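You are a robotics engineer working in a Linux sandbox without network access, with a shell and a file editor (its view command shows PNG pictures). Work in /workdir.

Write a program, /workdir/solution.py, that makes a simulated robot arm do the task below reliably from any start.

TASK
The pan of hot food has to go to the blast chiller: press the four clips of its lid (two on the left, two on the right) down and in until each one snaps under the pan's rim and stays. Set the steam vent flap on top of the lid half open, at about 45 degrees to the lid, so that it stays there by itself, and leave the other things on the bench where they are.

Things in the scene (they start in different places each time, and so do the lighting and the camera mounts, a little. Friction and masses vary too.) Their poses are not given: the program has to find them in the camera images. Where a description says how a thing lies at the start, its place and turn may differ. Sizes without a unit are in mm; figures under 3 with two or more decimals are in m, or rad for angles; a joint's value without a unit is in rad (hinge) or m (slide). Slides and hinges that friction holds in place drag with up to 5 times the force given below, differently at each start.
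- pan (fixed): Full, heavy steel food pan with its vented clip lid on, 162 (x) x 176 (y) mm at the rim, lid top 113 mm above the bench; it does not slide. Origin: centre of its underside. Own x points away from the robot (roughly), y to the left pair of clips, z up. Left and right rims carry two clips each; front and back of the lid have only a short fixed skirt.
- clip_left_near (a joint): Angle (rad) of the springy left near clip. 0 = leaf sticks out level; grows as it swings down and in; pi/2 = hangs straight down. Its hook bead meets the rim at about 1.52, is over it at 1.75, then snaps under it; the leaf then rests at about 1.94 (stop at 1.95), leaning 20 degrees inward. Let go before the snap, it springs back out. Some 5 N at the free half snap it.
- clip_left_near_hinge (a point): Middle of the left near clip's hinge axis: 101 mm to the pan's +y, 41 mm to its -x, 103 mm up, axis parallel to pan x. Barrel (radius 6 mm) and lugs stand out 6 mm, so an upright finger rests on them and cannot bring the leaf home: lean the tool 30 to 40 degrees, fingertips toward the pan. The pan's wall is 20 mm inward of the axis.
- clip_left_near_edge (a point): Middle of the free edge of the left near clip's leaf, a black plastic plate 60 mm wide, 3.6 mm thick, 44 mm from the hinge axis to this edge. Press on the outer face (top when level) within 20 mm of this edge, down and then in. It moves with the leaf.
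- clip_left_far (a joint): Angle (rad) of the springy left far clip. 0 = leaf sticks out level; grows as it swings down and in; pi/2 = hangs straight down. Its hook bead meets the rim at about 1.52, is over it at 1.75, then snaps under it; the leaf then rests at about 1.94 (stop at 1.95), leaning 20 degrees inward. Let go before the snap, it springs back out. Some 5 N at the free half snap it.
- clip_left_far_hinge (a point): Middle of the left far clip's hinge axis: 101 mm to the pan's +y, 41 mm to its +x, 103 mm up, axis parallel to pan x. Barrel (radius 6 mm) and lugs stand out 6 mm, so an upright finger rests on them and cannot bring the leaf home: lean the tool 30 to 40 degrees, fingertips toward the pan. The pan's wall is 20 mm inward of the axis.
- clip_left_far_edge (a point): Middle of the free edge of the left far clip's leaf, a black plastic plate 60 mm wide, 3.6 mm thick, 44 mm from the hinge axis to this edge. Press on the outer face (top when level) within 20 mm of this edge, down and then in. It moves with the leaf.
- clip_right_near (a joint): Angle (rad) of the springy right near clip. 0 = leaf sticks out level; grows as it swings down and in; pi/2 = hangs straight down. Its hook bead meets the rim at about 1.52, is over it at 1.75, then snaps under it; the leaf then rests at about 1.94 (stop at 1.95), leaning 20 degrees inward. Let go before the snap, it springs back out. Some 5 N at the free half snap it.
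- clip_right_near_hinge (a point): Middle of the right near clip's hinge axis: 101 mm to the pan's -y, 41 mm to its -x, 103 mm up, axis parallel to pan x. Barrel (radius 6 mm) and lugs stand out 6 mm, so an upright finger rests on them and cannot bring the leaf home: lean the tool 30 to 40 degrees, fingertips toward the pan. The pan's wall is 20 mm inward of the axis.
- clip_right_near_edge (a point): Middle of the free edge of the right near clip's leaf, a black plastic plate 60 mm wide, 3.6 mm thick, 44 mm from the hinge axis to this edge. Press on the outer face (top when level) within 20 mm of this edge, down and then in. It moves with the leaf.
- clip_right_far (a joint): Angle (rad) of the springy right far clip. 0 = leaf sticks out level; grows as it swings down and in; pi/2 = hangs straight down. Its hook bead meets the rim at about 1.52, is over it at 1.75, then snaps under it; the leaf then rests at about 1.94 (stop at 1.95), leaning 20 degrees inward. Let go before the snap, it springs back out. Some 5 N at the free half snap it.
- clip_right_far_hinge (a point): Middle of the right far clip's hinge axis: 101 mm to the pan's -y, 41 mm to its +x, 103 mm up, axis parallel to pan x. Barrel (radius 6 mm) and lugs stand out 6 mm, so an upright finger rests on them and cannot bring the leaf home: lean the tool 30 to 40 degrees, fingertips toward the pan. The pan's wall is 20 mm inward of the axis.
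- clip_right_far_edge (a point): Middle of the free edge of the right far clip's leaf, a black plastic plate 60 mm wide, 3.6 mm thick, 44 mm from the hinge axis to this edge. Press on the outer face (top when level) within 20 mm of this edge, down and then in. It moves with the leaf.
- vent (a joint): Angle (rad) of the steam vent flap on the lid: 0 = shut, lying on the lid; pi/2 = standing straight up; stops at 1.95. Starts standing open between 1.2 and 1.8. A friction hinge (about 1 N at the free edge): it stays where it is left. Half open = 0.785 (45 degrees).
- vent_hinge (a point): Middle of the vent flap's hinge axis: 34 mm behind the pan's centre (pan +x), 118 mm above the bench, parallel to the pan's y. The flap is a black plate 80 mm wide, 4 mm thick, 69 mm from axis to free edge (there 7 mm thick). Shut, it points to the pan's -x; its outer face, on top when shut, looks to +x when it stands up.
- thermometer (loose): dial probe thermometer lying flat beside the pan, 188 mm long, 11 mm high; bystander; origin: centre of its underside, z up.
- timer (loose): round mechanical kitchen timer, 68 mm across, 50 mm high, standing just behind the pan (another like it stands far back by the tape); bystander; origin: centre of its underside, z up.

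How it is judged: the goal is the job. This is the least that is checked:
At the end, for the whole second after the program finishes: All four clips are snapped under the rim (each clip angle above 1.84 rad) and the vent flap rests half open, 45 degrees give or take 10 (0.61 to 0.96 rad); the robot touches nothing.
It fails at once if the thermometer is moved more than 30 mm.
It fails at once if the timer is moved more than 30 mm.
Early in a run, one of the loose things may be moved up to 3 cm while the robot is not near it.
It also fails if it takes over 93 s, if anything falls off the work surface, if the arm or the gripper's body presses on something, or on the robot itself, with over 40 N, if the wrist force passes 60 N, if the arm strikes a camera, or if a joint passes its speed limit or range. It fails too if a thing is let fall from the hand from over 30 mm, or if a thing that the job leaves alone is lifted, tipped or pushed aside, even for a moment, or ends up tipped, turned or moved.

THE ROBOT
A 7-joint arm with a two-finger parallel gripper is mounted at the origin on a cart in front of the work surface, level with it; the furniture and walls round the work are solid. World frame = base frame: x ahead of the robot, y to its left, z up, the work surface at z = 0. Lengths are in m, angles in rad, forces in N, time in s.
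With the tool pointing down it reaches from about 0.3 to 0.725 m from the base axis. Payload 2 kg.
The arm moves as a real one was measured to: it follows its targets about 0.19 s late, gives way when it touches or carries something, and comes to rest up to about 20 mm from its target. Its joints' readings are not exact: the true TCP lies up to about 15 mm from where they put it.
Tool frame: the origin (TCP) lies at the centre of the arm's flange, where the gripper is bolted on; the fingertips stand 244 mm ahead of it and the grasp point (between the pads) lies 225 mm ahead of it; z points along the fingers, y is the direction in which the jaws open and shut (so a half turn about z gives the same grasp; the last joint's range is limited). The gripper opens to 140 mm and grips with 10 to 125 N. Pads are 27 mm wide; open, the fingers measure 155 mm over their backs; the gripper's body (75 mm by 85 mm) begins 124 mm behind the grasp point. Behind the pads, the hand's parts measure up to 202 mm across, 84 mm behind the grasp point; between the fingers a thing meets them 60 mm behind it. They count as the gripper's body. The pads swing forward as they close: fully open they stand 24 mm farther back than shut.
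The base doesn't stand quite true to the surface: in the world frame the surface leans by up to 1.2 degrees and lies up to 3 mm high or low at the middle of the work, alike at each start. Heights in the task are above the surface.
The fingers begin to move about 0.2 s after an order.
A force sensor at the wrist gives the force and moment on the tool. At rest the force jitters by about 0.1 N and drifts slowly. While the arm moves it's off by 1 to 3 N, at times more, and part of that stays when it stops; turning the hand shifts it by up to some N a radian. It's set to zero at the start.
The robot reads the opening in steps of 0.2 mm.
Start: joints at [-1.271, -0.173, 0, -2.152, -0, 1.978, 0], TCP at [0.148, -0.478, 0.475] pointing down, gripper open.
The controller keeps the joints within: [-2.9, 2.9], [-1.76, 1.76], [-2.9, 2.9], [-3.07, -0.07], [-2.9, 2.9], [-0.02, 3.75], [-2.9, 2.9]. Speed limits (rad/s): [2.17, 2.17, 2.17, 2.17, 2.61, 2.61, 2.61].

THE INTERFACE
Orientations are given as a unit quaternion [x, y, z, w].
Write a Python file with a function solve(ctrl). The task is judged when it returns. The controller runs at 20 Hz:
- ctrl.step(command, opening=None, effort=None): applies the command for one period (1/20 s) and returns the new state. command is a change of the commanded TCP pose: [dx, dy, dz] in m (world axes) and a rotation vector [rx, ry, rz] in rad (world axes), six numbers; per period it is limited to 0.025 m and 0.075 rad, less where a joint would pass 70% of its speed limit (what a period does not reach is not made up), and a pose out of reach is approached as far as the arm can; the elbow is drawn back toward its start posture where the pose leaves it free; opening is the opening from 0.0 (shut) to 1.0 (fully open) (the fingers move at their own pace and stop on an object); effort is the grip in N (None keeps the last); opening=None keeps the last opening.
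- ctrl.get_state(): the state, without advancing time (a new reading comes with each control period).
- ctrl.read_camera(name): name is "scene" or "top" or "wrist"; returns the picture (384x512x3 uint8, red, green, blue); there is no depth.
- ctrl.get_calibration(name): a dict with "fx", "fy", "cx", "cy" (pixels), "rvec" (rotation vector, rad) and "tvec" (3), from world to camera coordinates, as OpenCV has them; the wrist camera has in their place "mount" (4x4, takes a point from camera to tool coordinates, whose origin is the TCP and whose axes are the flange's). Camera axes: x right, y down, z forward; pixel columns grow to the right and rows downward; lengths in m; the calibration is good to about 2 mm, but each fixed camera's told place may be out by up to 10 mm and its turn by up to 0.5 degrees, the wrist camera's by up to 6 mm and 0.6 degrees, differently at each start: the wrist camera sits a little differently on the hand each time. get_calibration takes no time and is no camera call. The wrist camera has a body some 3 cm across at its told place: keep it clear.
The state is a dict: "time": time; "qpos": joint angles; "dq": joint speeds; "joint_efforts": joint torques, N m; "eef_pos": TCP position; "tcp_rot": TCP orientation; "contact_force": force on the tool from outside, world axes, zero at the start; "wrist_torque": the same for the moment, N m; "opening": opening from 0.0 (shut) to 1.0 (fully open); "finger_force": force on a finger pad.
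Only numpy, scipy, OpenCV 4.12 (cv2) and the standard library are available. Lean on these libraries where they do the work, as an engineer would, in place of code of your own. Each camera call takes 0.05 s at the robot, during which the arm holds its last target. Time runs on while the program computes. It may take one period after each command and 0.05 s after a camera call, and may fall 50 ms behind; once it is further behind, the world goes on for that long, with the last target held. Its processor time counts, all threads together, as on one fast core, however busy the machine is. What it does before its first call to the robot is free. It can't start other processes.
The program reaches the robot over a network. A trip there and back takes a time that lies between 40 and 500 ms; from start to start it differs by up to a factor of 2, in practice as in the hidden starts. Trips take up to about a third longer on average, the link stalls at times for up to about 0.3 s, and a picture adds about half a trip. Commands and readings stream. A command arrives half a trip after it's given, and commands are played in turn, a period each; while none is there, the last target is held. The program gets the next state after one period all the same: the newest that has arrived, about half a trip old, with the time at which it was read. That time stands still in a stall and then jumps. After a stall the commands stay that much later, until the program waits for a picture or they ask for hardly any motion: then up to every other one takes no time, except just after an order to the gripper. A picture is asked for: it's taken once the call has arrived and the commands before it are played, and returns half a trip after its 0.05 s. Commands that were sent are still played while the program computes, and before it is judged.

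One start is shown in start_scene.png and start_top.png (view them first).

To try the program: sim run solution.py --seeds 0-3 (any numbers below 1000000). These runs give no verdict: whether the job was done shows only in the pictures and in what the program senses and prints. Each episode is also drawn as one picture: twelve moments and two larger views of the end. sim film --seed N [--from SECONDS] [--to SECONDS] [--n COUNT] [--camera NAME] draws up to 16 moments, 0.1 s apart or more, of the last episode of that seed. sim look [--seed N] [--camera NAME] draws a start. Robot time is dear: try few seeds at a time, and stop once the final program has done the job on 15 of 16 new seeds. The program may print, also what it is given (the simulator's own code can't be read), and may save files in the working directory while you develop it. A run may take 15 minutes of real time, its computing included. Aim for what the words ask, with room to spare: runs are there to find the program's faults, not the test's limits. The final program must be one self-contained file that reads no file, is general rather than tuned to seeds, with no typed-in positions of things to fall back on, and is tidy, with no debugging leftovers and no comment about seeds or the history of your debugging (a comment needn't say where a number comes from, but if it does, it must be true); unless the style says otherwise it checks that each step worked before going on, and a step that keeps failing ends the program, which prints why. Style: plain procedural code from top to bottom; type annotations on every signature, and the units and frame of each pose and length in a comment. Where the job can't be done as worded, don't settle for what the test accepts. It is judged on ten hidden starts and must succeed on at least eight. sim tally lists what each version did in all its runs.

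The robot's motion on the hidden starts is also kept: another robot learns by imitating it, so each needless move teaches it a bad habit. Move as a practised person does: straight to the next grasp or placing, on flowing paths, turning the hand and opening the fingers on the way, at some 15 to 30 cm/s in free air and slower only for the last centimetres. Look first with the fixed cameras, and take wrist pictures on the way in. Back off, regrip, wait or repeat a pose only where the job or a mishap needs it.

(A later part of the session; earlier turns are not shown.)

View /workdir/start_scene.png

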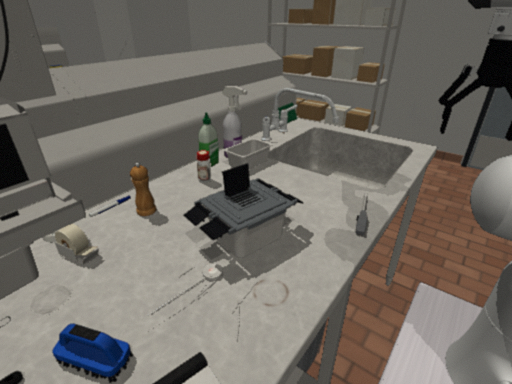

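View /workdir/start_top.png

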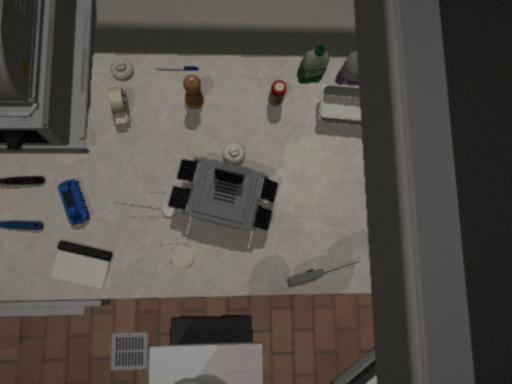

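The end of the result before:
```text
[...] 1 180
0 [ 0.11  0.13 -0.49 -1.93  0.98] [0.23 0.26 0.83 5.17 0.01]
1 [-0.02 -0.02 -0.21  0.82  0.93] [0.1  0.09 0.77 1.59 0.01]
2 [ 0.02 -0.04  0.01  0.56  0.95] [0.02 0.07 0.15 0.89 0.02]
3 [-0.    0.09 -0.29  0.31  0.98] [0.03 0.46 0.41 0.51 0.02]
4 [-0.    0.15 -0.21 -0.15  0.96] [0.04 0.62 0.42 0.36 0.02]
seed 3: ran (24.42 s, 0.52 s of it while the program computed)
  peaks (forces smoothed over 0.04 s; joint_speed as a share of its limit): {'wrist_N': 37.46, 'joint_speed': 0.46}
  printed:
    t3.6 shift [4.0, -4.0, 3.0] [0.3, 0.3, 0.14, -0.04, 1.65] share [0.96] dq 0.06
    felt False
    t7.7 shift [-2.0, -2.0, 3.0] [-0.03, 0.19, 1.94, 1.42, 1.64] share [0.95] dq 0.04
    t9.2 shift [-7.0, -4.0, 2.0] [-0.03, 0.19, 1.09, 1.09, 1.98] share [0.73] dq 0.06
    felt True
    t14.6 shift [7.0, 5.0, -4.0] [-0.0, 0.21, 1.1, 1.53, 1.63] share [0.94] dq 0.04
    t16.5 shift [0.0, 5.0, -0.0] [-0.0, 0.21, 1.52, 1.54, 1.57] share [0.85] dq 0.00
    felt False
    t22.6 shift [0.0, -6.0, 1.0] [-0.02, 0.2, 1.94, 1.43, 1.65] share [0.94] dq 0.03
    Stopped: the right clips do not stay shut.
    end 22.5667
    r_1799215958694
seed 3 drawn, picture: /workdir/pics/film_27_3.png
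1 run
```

```bash
cd /workdir; python3 - <<'E'
from ed import ed
ed(
("clip = np.r_[np.linspace(0.0, 1.55, 25), CLIP_SNAPPED]  # a clip cannot rest with its bead on the rim","clip = np.r_[np.linspace(0.0, 0.7, 25), CLIP_SNAPPED]  # sticking out, or snapped"),
("""CLIP_LOOSE, CLIP_SNAPPED = 0.3, 1.94
CLIP_CAUGHT = 1.7  # a released clip that stays beyond this is under the rim
""","""CLIP_LOOSE, CLIP_HANGING, CLIP_SNAPPED = 0.3, 1.4, 1.94
CLIP_CAUGHT = 1.6  # a released clip that stays beyond this is under the rim
"""),
("TOUCH_FORCE, BEAD","HOME_DEPTH = 0.012  # m inward of the hinge axis, which the fingers only reach on snapped clips\nTOUCH_FORCE, BEAD"),
("snapped = bead_depth is not None and depth - bead_depth > SNAP_TRAVEL","snapped = depth > HOME_DEPTH or (bead_depth is not None and depth - bead_depth > SNAP_TRAVEL)"),
("    for attempt in range(ATTEMPTS):\n","    felt = False\n    for attempt in range(ATTEMPTS):\n"),
("felt = press_clips(ctrl, job, side)","felt = press_clips(ctrl, job, side) or felt"),
("dict.fromkeys(PAIR[side], CLIP_SNAPPED)","dict.fromkeys(PAIR[side], CLIP_SNAPPED if felt else CLIP_HANGING)"),
)
E
OMP_NUM_THREADS=1 python3 st.py 4
python3 - <<'E'
# negative test: a clip that sticks out must not be accepted as snapped
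from an import *
np.set_printoptions(precision=2)
for k in range(4,11):
    ls=load(k)['looks']
    im,s,p0,j0,p,j,lens=ls[-2];T=tool_in_world(s);g=j.copy();g[:2]=1.94;st=np.array([0,0,1,1,1],bool)
    a=fit_pan(im,lens,np.linalg.inv(T)@p,g,st,20)
    im,s,p0,j0,p,j,lens=ls[1];T=tool_in_world(s);g=j.copy();g[:2]=1.94
    b=fit_pan(im,lens,np.linalg.inv(T)@p,g,st,20)
    print(a[1][:2],round(a[2],2),b[1][:2],round(b[2],2))
E
tail -n 11 fault.py > f_tail; cat dev.py f_tail > fault.py; sim run fault.py --seeds 3
```

```text
0 180
0 [ 0.11  0.13 -0.49 -1.92  0.98] [0.24 0.26 0.83 5.16 0.01]
1 [-0.   -0.02 -0.08  0.84  0.93] [0.04 0.09 0.17 1.6  0.01]
2 [ 0.02 -0.04  0.01  0.56  0.95] [0.02 0.07 0.15 0.89 0.02]
3 [-0.    0.12 -0.27  0.31  0.98] [0.02 0.38 0.38 0.51 0.02]
4 [-0.    0.15 -0.21 -0.15  0.96] [0.04 0.62 0.42 0.36 0.02]
[0.21 1.94] 0.95 [0.1  0.18] 0.92
[1.87 1.97] 0.12 [0.3  0.15] 0.95
[1.66 1.87] 0.47 [0.44 0.51] 0.93
[1.84 1.99] 0.42 [ 0.41 -0.01] 0.95
[2.   1.98] 0.15 [1.94 0.41] 0.86
[1.86 1.94] 0.44 [0.49 0.02] 0.92
[0.55 0.45] 0.99 [0.46 0.32] 0.95
seed 3: ran (35.59 s, 0.87 s of it while the program computed)
  peaks (forces smoothed over 0.04 s; joint_speed as a share of its limit): {'wrist_N': 31.75, 'joint_speed': 0.41}
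  printed:
    t3.6 shift [4.0, -4.0, 3.0] [0.3, 0.3, 0.14, -0.04, 1.65] share [0.96] dq 0.06
    felt False
    t7.7 shift [-2.0, -2.0, 3.0] [-0.03, 0.19, 1.4, 1.4, 1.64] share [0.94] dq 0.04
    t9.2 shift [3.0, 2.0, 1.0] [-0.03, 0.19, 1.43, 1.17, 1.62] share [0.95] dq 0.06
    felt True
    t14.6 shift [-2.0, -1.0, -1.0] [-0.04, 0.18, 1.94, 1.91, 1.64] share [0.93] dq 0.03
    t19.3 shift [2.0, 2.0, 0.0] [-0.13, 0.15, 1.94, 1.91, 0.74] share [0.96] dq 0.02
    t21.1 shift [2.0, 4.0, 5.0] [0.06, 0.32, 1.94, 1.91, 0.74] share [0.99] dq 0.02
    felt False
    t24.3 shift [-2.0, 2.0, -0.0] [1.34, 1.35, 1.94, 1.91, 0.71] share [0.97] dq 0.02
    t25.1 shift [8.0, -17.0, -10.0] [0.16, 0.18, 1.94, 1.91, 0.75] share [0.9] dq 0.01
    felt False
    t28.7 shift [-7.0, 15.0, 8.0] [1.9, 1.36, 1.94, 1.91, 0.7] share [0.78, 0.59] dq 0.01
    t29.8 shift [-0.0, 1.0, 1.0] [1.91, 1.91, 1.94, 1.91, 0.69] share [0.97] dq 0.01
    felt True
    t33.8 shift [-0.0, -0.0, 0.0] [1.91, 1.91, 1.94, 1.91, 0.68] share [0.92] dq 0.01
    Done: the four clips are shut and the vent flap is at 42 degrees.
    end 33.75
    r_1799216027583
seed 3 drawn, picture: /workdir/pics/film_28_3.png
1 run
```

```bash
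cd /workdir; python3 - <<'E'
from ed import ed
ed(("""[above_clips(side)])
            look(ctrl, job)
""","""[above_clips(side)])
"""))
from an import *
np.set_printoptions(precision=2)
o=[]
for k,i in((4,-2),(8,1)):
    im,s,p0,j0,p,j,lens=load(k)['looks'][i];T=tool_in_world(s);g=j.copy();g[:2]=1.94;st=np.array([0,0,1,1,1],bool)
    a=fit_pan(im,lens,np.linalg.inv(T)@p,g,st,20);o.append(overlay(im,lens,a[0],a[1]))
sheet(o,2)
E
```

View /workdir/a.png

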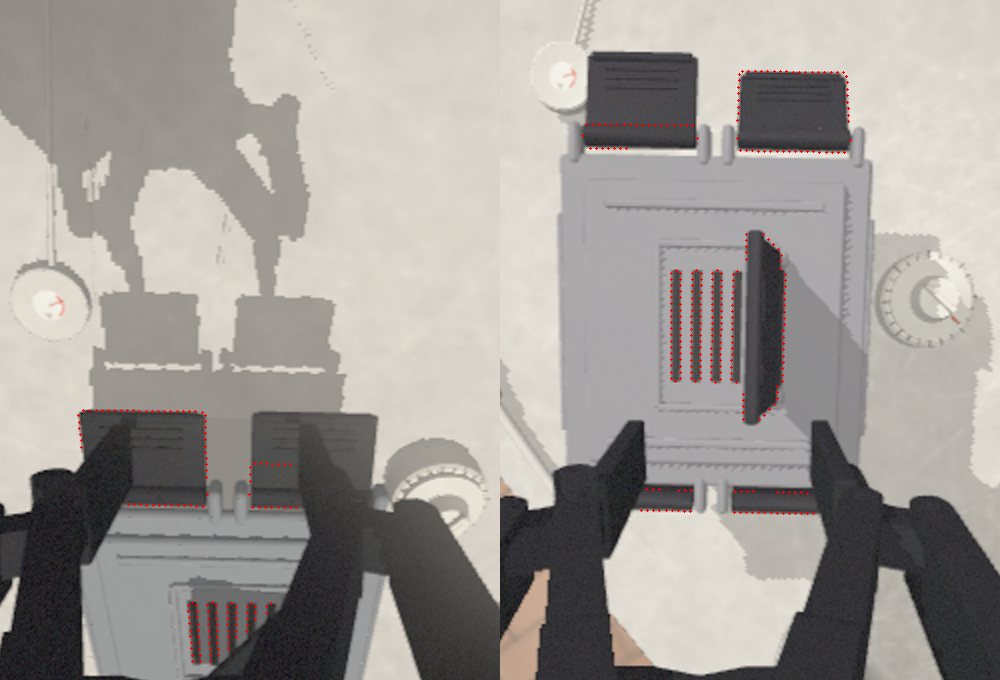

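```bash
cd /workdir; python3 - <<'E'
from ed import ed
ed(("""    scanned = scan_joints(image, lambda angles: draw(np.r_[values[:6], angles]), shades, joints)
    values[6:] = np.where(settled, joints, scanned)
    values, share = align(image, draw, shades, values, spread, (5, 3, 2))
""","""    values[6:] = joints
    for reaches in ((5, 3), (4, 2)):  # twice, as a wrong angle skews the pose at which the others are scanned
        scanned = scan_joints(image, lambda angles: draw(np.r_[values[:6], angles]), shades, values[6:])
        values[6:] = np.where(settled, joints, scanned)
        values, share = align(image, draw, shades, values, spread, reaches)
"""))
from an import *
np.set_printoptions(precision=2)
for k in range(4,11):
    ls=load(k)['looks']
    im,s,p0,j0,p,j,lens=ls[-2];T=tool_in_world(s);g=j.copy();g[:2]=1.94;st=np.array([0,0,1,1,1],bool)
    a=fit_pan(im,lens,np.linalg.inv(T)@p,g,st,20)
    im,s,p0,j0,p,j,lens=ls[1];T=tool_in_world(s);g=j.copy();g[:2]=1.94
    t=time.time();b=fit_pan(im,lens,np.linalg.inv(T)@p,g,st,20)
    print(a[1][:2],round(a[2],2),b[1][:2],round(b[2],2),round(time.time()-t,3))
E
OMP_NUM_THREADS=1 python3 st.py 4; awk 'length>120{print FILENAME":"FNR}' solution.py; sed -n 1,125p solution.py
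```

```text
[0.21 0.27] 1.0 [0.1  0.18] 0.89 0.107
[2.06 1.94] 0.31 [0.31 0.15] 0.94 0.104
[1.52 1.78] 0.57 [0.44 0.51] 0.93 0.098
[1.84 1.94] 0.43 [ 0.41 -0.01] 0.95 0.104
[1.94 1.94] 0.29 [0.08 0.4 ] 0.93 0.102
[1.84 2.01] 0.44 [0.48 0.01] 0.92 0.097
[0.53 0.46] 0.99 [0.46 0.32] 0.95 0.098
0 180
0 [ 0.11  0.08 -0.36 -2.01  0.98] [0.24 0.2  0.68 5.48 0.01]
1 [ 0.   -0.03 -0.08  0.85  0.94] [0.04 0.1  0.18 1.62 0.01]
2 [ 0.01 -0.05 -0.    0.6   0.94] [0.02 0.07 0.13 0.91 0.02]
3 [-0.    0.04 -0.3   0.3   0.98] [0.03 0.46 0.44 0.51 0.02]
4 [-0.    0.12 -0.22 -0.01  0.96] [0.03 0.55 0.39 0.36 0.02]
"""Snap the four lid clips of the food pan shut and set its vent flap half open.

The hand stays half open, jaws along the pan's x, so that one finger presses each clip
of a pair. It shuts the right pair, pushes the flap on its way over the lid, and shuts
the left pair. The top camera finds the pan; wrist pictures place it relative to the
fingers and check each step.

Units are m, rad, N and s. A pose is a 4x4 matrix; "a_in_b" takes points from frame a
to frame b. Frames: world (robot base), tool (flange), tip (the tool's axes, midway
between the fingertips), camera, and pan (origin under its centre, x away from the
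robot, y to the left clips, z up).
"""
from typing import Any, Callable, Optional

import cv2
import numpy as np
from scipy.interpolate import PchipInterpolator
from scipy.ndimage import map_coordinates
from scipy.optimize import least_squares
from scipy.spatial.transform import Rotation

cv2.setNumThreads(1)

# The pan (m, pan frame). Its joints are listed in this order: left near, left far,
# right near and right far clip, then the vent flap.
LEFT, RIGHT = 1, -1  # sign of a pair's y
PAIR = {LEFT: [0, 1], RIGHT: [2, 3]}
VENT = 4
CLIP_X, CLIP_Y, CLIP_Z = 0.041, 0.101, 0.103  # middle of a clip's hinge
LEAF_HALF_WIDTH, LEAF_LENGTH, LEAF_HALF_THICK = 0.030, 0.044, 0.0018
BARREL_RADIUS = 0.006
VENT_X, VENT_Z = 0.034, 0.118  # the flap's hinge
FLAP_HALF_WIDTH, FLAP_LENGTH, FLAP_HALF_THICK = 0.039, 0.069, 0.002
PIN_RADIUS, PIN_HALF_WIDTH = 0.004, 0.030  # the flap's black hinge barrel
LIP_RADIUS = 0.0035  # the flap's thick free edge
LID_HALF_X, LID_HALF_Y, LID_Z = 0.083, 0.090, 0.1135
SLOT_X0, SLOT_PITCH, SLOT_HALF_WIDTH, SLOT_HALF_LENGTH = -0.0203, 0.011, 0.0024, 0.030

# Joint angles (rad).
CLIP_LOOSE, CLIP_HANGING, CLIP_SNAPPED = 0.3, 1.4, 1.94
CLIP_CAUGHT = 1.6  # a released clip that stays beyond this is under the rim
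VENT_UPRIGHT, VENT_GOAL, VENT_TOLERANCE = 1.5, 0.785, 0.09
VENT_SPRINGY = 0.98  # below this the flap pushes back, and a loose hinge lets it rise again

# The hand (m, tool frame).
STROKE, PAD_HALF_WIDTH, PAD_THICK = 0.140, 0.0135, 0.007
OPENING = 0.5  # share of the stroke that puts a finger on each clip of a pair
HALF_GAP = OPENING * STROKE / 2
TIP_Z_OPEN, TIP_Z = 0.220, 0.2395  # fingertips when fully open, and at OPENING
POINTING_DOWN = Rotation.from_matrix([[0, -1, 0], [-1, 0, 0], [0, 0, -1]])  # tool in pan

# Motion.
PERIOD = 0.05  # s
FREE_SPEED, NEAR_SPEED, PRESS_SPEED = 0.26, 0.09, 0.065  # m/s at the tip
ACCELERATION, BRAKING = 0.55, 0.35  # m/s^2
SETTLE_PERIODS = 6  # the arm runs this far behind its target
STILL = 0.06  # rad/s of any joint, up to which a picture matches the pose read with it
TURN_LENGTH = 0.2  # m of path that a turn of 1 rad counts as
TRIM_GAIN = 1.6  # 1/s
CLIP_RADIUS, VENT_RADIUS = 0.035, 0.054  # m from the hinge axis to where a finger pushes
SNAP_TRAVEL = 0.0105  # m the fingers go on after the beads meet the rim, once the clips snap
HOME_DEPTH = 0.012  # m inward of the hinge axis, which the fingers only reach on snapped clips
TOUCH_FORCE, BEAD_FORCE, HOME_FORCE, MAX_FORCE = 4.5, 6.0, 10.0, 32.0  # N
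ATTEMPTS = 3

# How a part of a model shows in a picture.
BLACK = 1  # its outline is fitted where it lies against GREY
GREY = 2  # plain and lighter, as is the background
SLOT = 3  # its outline is fitted where it lies against the GRILLE
GRILLE = 4  # the lid round the slots: too striped to find another outline against
HIDING = 5  # only hides the other parts
MIN_FIT, GOOD_FIT = 0.65, 0.85  # share of a model's outline that lies on edges

Parts = list[np.ndarray]  # convex solids (m) or shapes (pixels) as their corners, hindmost first
Waypoint = tuple[np.ndarray, float]  # tip_in_pan, and the speed (m/s) to pass it with
Pace = Callable[[np.ndarray, np.ndarray], float]  # tip_in_pan, force (N, pan axes) -> speed limit (m/s)


class StepFailed(Exception):
    """A step of the job could not be done."""


# ---------------------------------------------------------------- geometry

def make_pose(rotation: Rotation, position: Any) -> np.ndarray:
    """The pose with this rotation and position (m)."""
    pose = np.eye(4)
    pose[:3, :3], pose[:3, 3] = rotation.as_matrix(), position
    return pose


def transform(pose: np.ndarray, points: Any) -> np.ndarray:
    """Points (m) taken through a pose."""
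    return np.asarray(points) @ pose[:3, :3].T + pose[:3, 3]


def difference(pose: np.ndarray, origin: np.ndarray) -> np.ndarray:
    """Shift (m) and rotation vector (rad) from `origin` to `pose`, in their parent's axes."""
    turn = Rotation.from_matrix(pose[:3, :3] @ origin[:3, :3].T)
    return np.r_[pose[:3, 3] - origin[:3, 3], turn.as_rotvec()]


def displaced(origin: np.ndarray, change: np.ndarray) -> np.ndarray:
    """The pose whose `difference` from `origin` is `change`."""
    turn = Rotation.from_rotvec(change[3:]) * Rotation.from_matrix(origin[:3, :3])
    return make_pose(turn, origin[:3, 3] + change[:3])


def project(points: np.ndarray, lens: dict) -> np.ndarray:
    """Pixels of points (m, camera frame)."""
    return points[..., :2] / points[..., 2:] * (lens["fx"], lens["fy"]) + (lens["cx"], lens["cy"])


def box(xs: Any, ys: Any, zs: Any) -> np.ndarray:
    """Every combination of these coordinates (m): the corners of a box."""
    return np.array([(x, y, z) for x in xs for y in ys for z in zs])


def rod(radius: float, half_length: float) -> np.ndarray:
    """Points (m) round both ends of a cylinder that lies along x."""
    return np.array([(x, radius * np.cos(a), radius * np.sin(a))
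                     for x in span(half_length) for a in np.arange(12) * np.pi / 6])


def span(half: float) -> tuple[float, float]:
```

```bash
cd /workdir; python3 - <<'E'
from ed import ed
ed(("""        fit = least_squares(lambda x: system @ x - wanted, np.zeros(len(guess)), jac=lambda x: system.copy(),
                            loss="cauchy", f_scale=max(0.6, reach / 4), max_nfev=12)
        values = values + fit.x * spread
        share = np.sum(np.abs(fit.fun[:len(moves)]) < 1.2) / len(found)
""","""        step = robust_solve(system, wanted, max(0.6, reach / 4))
        values = values + step * spread
        share = np.sum(np.abs(moves @ step - gaps[found]) < 1.2) / len(found)
"""),
("def align(",'''def robust_solve(system: np.ndarray, wanted: np.ndarray, scale: float) -> np.ndarray:
    """Solve a linear system, discounting the rows that miss by much more than `scale`."""
    def misses(x: np.ndarray) -> np.ndarray:
        return system @ x - wanted

    def slopes(_: np.ndarray) -> np.ndarray:
        return system.copy()

    return least_squares(misses, np.zeros(system.shape[1]), slopes, loss="cauchy", f_scale=scale, max_nfev=12).x


def align('''),
("""shades: list[int],
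                expected: np.ndarray) -> np.ndarray:""","""shades: list[int],
                values: np.ndarray) -> np.ndarray:"""),
(""", if clearly better than the expected.\"\"\"
""",""".

    `values` are those of `draw`, ending in the expected angles, which only a clearly better one replaces.
    \"\"\"
    expected = values[6:]
"""),
("shapes = draw(angles)","shapes = draw(np.r_[values[:6], angles])"),
("""        scanned = scan_joints(image, lambda angles: draw(np.r_[values[:6], angles]), shades, values[6:])
        values[6:] = np.where(settled, joints, scanned)
""","""        values[6:] = np.where(settled, joints, scan_joints(image, draw, shades, values))
"""),
("max(fits, key=lambda fit: fit[2])","max(fits, key=itemgetter(2))"),
("from typing","from operator import itemgetter\nfrom typing"),
)
E
OMP_NUM_THREADS=1 python3 st.py 8 | head -3; sim run solution.py --seeds 1000-1005
```

```text
0 90
0 [ 0.21  0.16 -0.54 -4.56  0.98] [0.3  0.26 0.93 6.78 0.01]
1 [0.01 0.03 0.04 0.07 0.93] [0.01 0.03 0.05 0.07 0.01]
seed 1000: ran (20.08 s, 0.61 s of it while the program computed)
  peaks (forces smoothed over 0.04 s; joint_speed as a share of its limit): {'wrist_N': 24.07, 'joint_speed': 0.37}
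  printed:
    Done: the four clips are shut and the vent flap is at 48 degrees.
seed 1001: ran (19.7 s, 0.62 s of it while the program computed)
  peaks (forces smoothed over 0.04 s; joint_speed as a share of its limit): {'wrist_N': 32.95, 'joint_speed': 0.39}
  printed:
    Done: the four clips are shut and the vent flap is at 42 degrees.
seed 1002: ran (20.28 s, 0.6 s of it while the program computed)
  peaks (forces smoothed over 0.04 s; joint_speed as a share of its limit): {'wrist_N': 29.38, 'joint_speed': 0.4}
  printed:
    Done: the four clips are shut and the vent flap is at 45 degrees.
seed 1003: ran (19.95 s, 0.72 s of it while the program computed)
  peaks (forces smoothed over 0.04 s; joint_speed as a share of its limit): {'wrist_N': 25.07, 'joint_speed': 0.4}
  printed:
    Done: the four clips are shut and the vent flap is at 45 degrees.
seed 1004: ran (19.37 s, 0.59 s of it while the program computed)
  peaks (forces smoothed over 0.04 s; joint_speed as a share of its limit): {'wrist_N': 26.24, 'joint_speed': 0.41}
  printed:
    Done: the four clips are shut and the vent flap is at 49 degrees.
seed 1005: ran (19.94 s, 0.62 s of it while the program computed)
  peaks (forces smoothed over 0.04 s; joint_speed as a share of its limit): {'wrist_N': 25.18, 'joint_speed': 0.39}
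  printed:
    Done: the four clips are shut and the vent flap is at 46 degrees.
seed 1000 drawn, picture: /workdir/pics/film_34_1000.png
seed 1001 drawn, picture: /workdir/pics/film_34_1001.png
seed 1002 drawn, picture: /workdir/pics/film_34_1002.png
seed 1003 drawn, picture: /workdir/pics/film_34_1003.png
seed 1004 drawn, picture: /workdir/pics/film_34_1004.png
seed 1005 drawn, picture: /workdir/pics/film_34_1005.png
6 run
```

View /workdir/pics/film_34_1001.png

```bash
cd /workdir; sim run solution.py --seeds 1006-1010 | grep -v drawn; sim run solution.py --seeds 1011-1015 | grep -v drawn; python3 - <<'E'
import cv2,glob,numpy as np
F=[glob.glob(f'pics/film_*_{s}.png')[0] for s in range(1000,1016)];I=[cv2.imread(f) for f in F]
g=lambda T,n:np.vstack([np.hstack(T[i:i+n]) for i in range(0,16,n)])
cv2.imwrite('a.png',g([cv2.resize(i[-450:][90:350,720:1060],None,fx=1.6,fy=1.6) for i in I],4))
cv2.imwrite('b.png',g([cv2.resize(i[-450:][190:440,130:470],None,fx=1.6,fy=1.6) for i in I],4))
E
```

View /workdir/a.png

View /workdir/b.png

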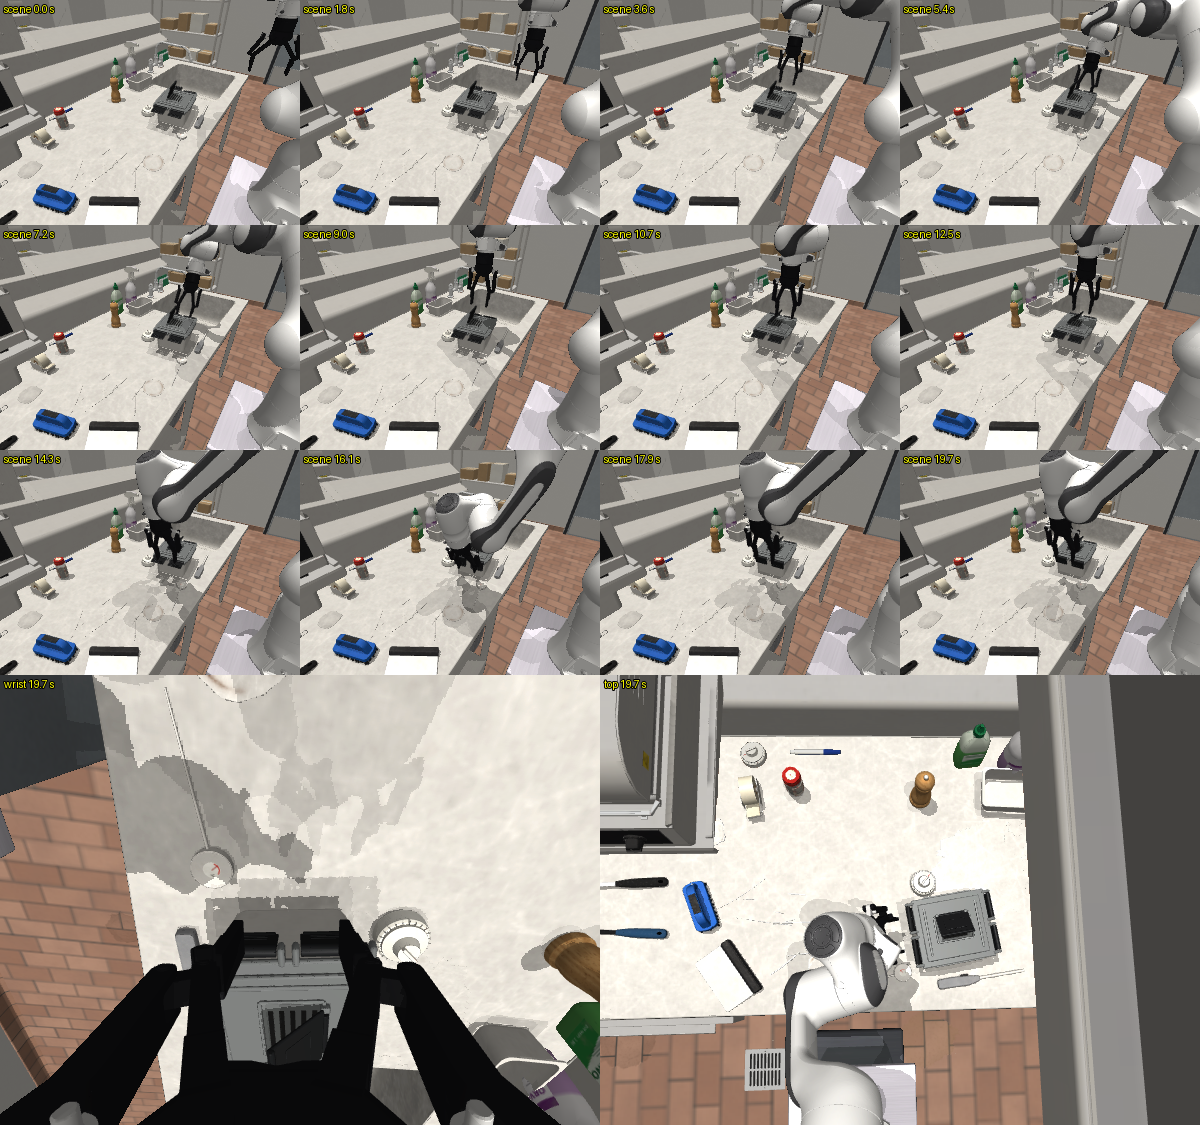

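```text
seed 1006: ran (19.33 s, 0.62 s of it while the program computed)
  peaks (forces smoothed over 0.04 s; joint_speed as a share of its limit): {'wrist_N': 23.14, 'joint_speed': 0.37}
  printed:
    The vent flap was pushed to half open but springs back to 51 degrees: its hinge is too loose to hold it lower.
    Done: the four clips are shut and the vent flap is at 51 degrees.
seed 1007: ran (20.22 s, 0.62 s of it while the program computed)
  peaks (forces smoothed over 0.04 s; joint_speed as a share of its limit): {'wrist_N': 26.28, 'joint_speed': 0.39}
  printed:
    The vent flap was pushed to half open but springs back to 53 degrees: its hinge is too loose to hold it lower.
    Done: the four clips are shut and the vent flap is at 53 degrees.
seed 1008: ran (19.87 s, 0.62 s of it while the program computed)
  peaks (forces smoothed over 0.04 s; joint_speed as a share of its limit): {'wrist_N': 33.26, 'joint_speed': 0.51}
  printed:
    Done: the four clips are shut and the vent flap is at 47 degrees.
seed 1009: ran (20.32 s, 0.62 s of it while the program computed)
  peaks (forces smoothed over 0.04 s; joint_speed as a share of its limit): {'wrist_N': 24.83, 'joint_speed': 0.35}
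  printed:
    The vent flap was pushed to half open but springs back to 52 degrees: its hinge is too loose to hold it lower.
    Done: the four clips are shut and the vent flap is at 52 degrees.
seed 1010: ran (19.42 s, 0.61 s of it while the program computed)
  peaks (forces smoothed over 0.04 s; joint_speed as a share of its limit): {'wrist_N': 25.81, 'joint_speed': 0.39}
  printed:
    Done: the four clips are shut and the vent flap is at 43 degrees.
5 run
seed 1011: ran (20.3 s, 0.63 s of it while the program computed)
  peaks (forces smoothed over 0.04 s; joint_speed as a share of its limit): {'wrist_N': 26.97, 'joint_speed': 0.32}
  printed:
    The vent flap was pushed to half open but springs back to 51 degrees: its hinge is too loose to hold it lower.
    Done: the four clips are shut and the vent flap is at 51 degrees.
seed 1012: ran (20.34 s, 0.63 s of it while the program computed)
  peaks (forces smoothed over 0.04 s; joint_speed as a share of its limit): {'wrist_N': 27.44, 'joint_speed': 0.39}
  printed:
    Done: the four clips are shut and the vent flap is at 44 degrees.
seed 1013: ran (19.65 s, 0.64 s of it while the program computed)
  peaks (forces smoothed over 0.04 s; joint_speed as a share of its limit): {'wrist_N': 25.33, 'joint_speed': 0.4}
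  printed:
    Done: the four clips are shut and the vent flap is at 44 degrees.
seed 1014: ran (20.3 s, 0.63 s of it while the program computed)
  peaks (forces smoothed over 0.04 s; joint_speed as a share of its limit): {'wrist_N': 25.27, 'joint_speed': 0.38}
  printed:
    Done: the four clips are shut and the vent flap is at 47 degrees.
seed 1015: ran (19.87 s, 0.58 s of it while the program computed)
  peaks (forces smoothed over 0.04 s; joint_speed as a share of its limit): {'wrist_N': 28.3, 'joint_speed': 0.39}
  printed:
    Done: the four clips are shut and the vent flap is at 45 degrees.
5 run
```

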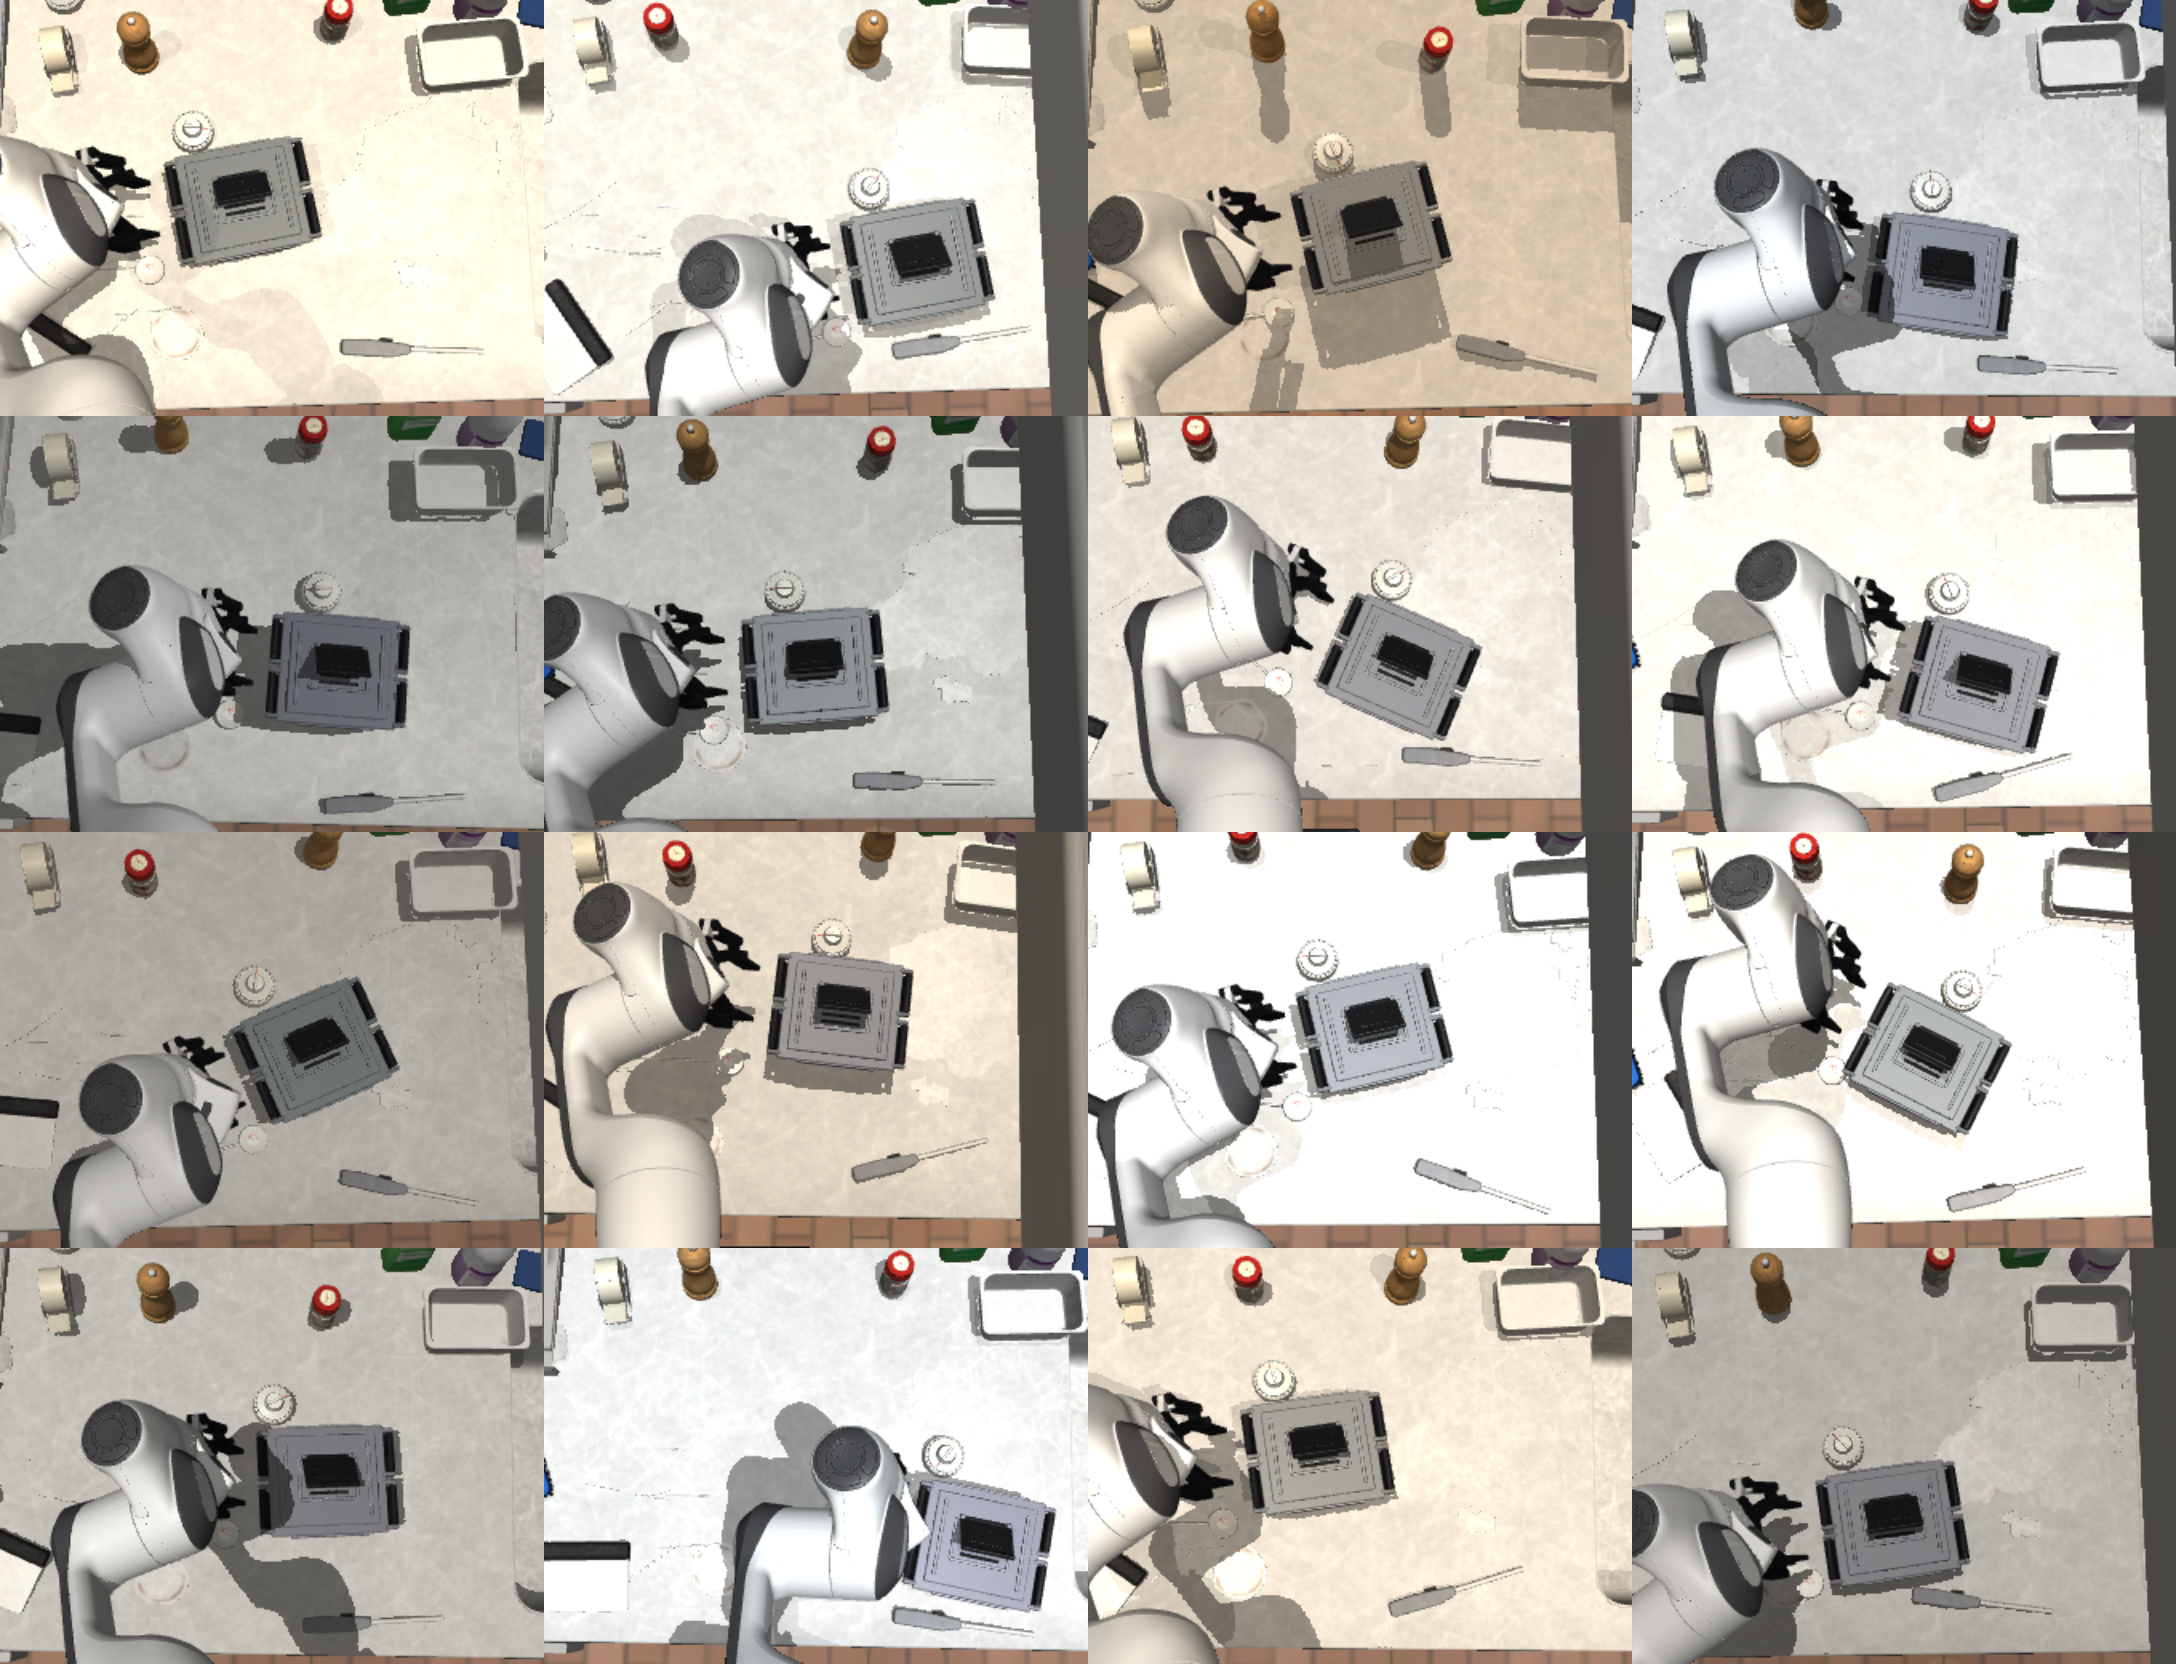

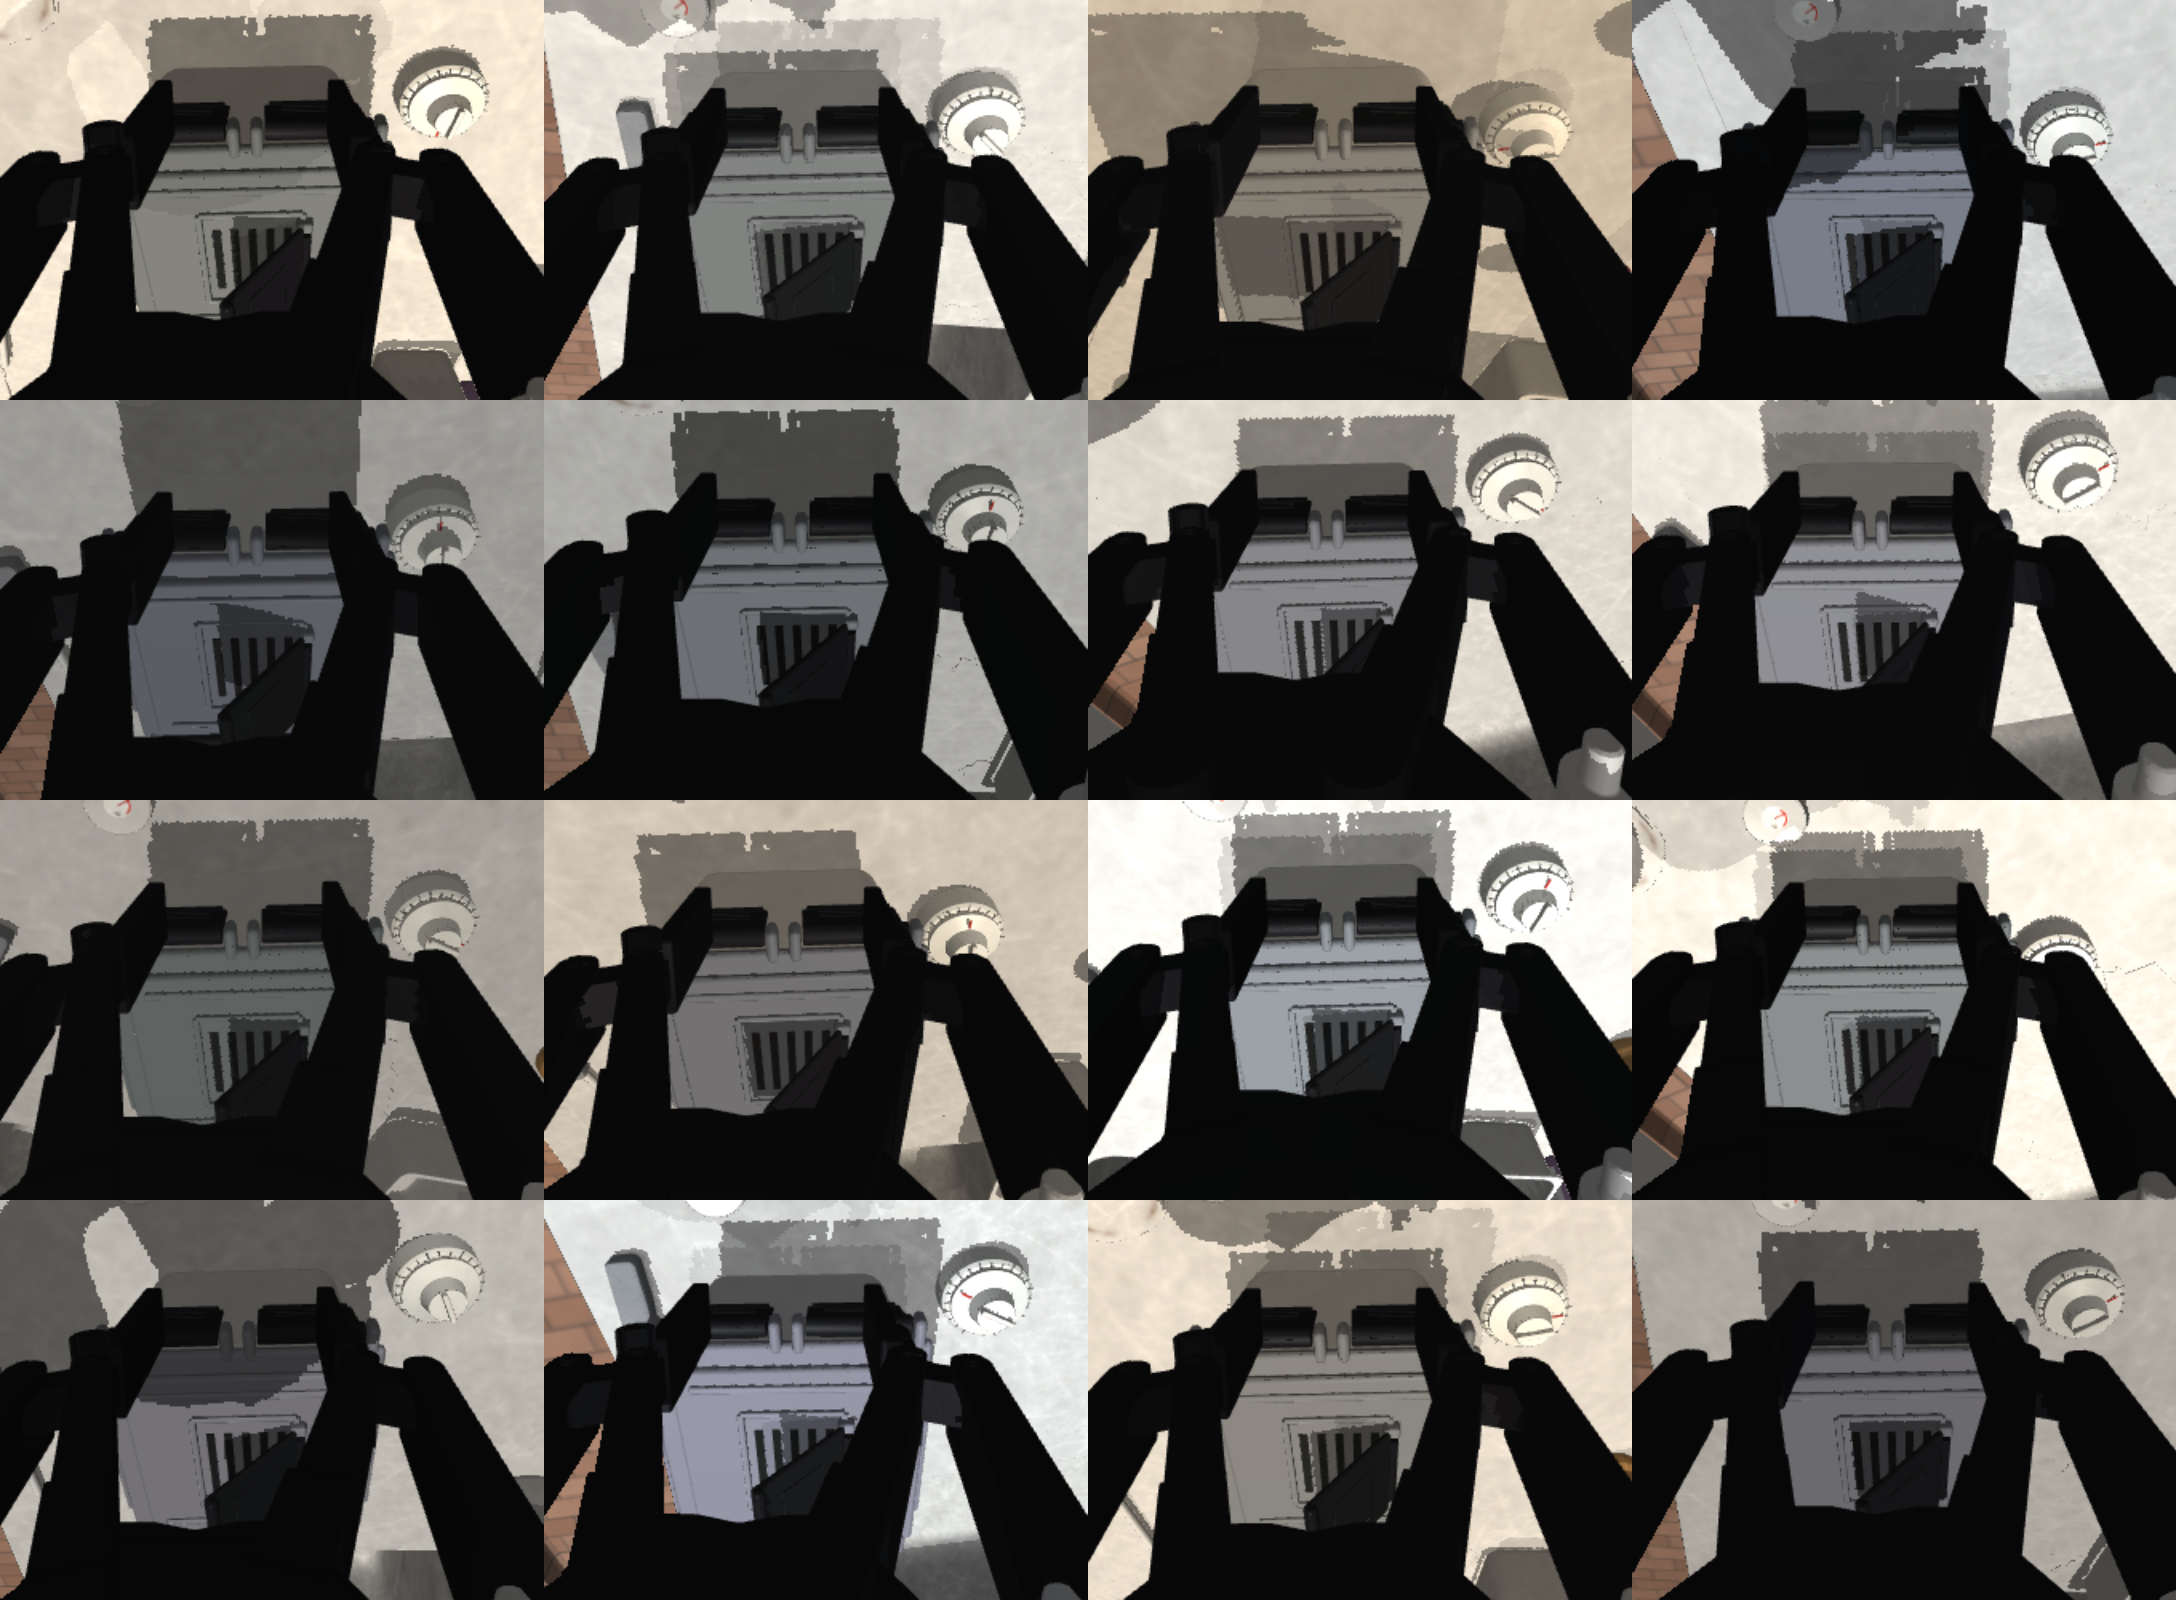

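```bash
cd /workdir; sim tally solution.py | tail -8; rm -rf d __pycache__ a.png b.png f_tail an.py base.py cap.py dev.py ed.py ex.py exp.py fault.py geo.py geo2.py hook.py ik.py rp.py sc.py st.py t.py t2.py t3.py v.py vis.py; grep -nE "open\(|seed|pickle|lambda" solution.py; ls; wc -l solution.py
```

```text
version 4, dev.py: 2 runs, on seeds 3,6; peak wrist force 34 N, highest fall 0 mm, largest shift of a thing to be left alone 0 mm
version 5, dev.py: 4 runs, on seeds 0-1,3-4; peak wrist force 32 N, highest fall 0 mm, largest shift of a thing to be left alone 0 mm
version 6, dev.py: 4 runs, on seeds 111,132,146,156; peak wrist force 33 N, highest fall 0 mm, largest shift of a thing to be left alone 0 mm
version 7, fault.py: 2 runs, on seeds 5,7; peak wrist force 38 N, highest fall 0 mm, largest shift of a thing to be left alone 0 mm
version 8, exp.py: 2 runs, on seeds 0,5; peak wrist force 27 N, highest fall 0 mm, largest shift of a thing to be left alone 0 mm
version 9, fault.py: 1 runs, on seeds 3; peak wrist force 38 N, highest fall 0 mm, largest shift of a thing to be left alone 0 mm
version 10, fault.py: 1 runs, on seeds 3; peak wrist force 32 N, highest fall 0 mm, largest shift of a thing to be left alone 0 mm
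version 11, solution.py as it stands: 16 runs, on seeds 1000-1015; peak wrist force 33 N, highest fall 0 mm, largest shift of a thing to be left alone 0 mm
598:def short_of_half_open(tip_in_pan: np.ndarray) -> float:
618:        return closing_speed(short_of_half_open(tip_in_pan), force)
655:        pushed_home = reached is not None and short_of_half_open(np.linalg.inv(job["pan"]) @ reached) < 0.006
pics
solution.py
start_scene.png
start_top.png
681 solution.py
```

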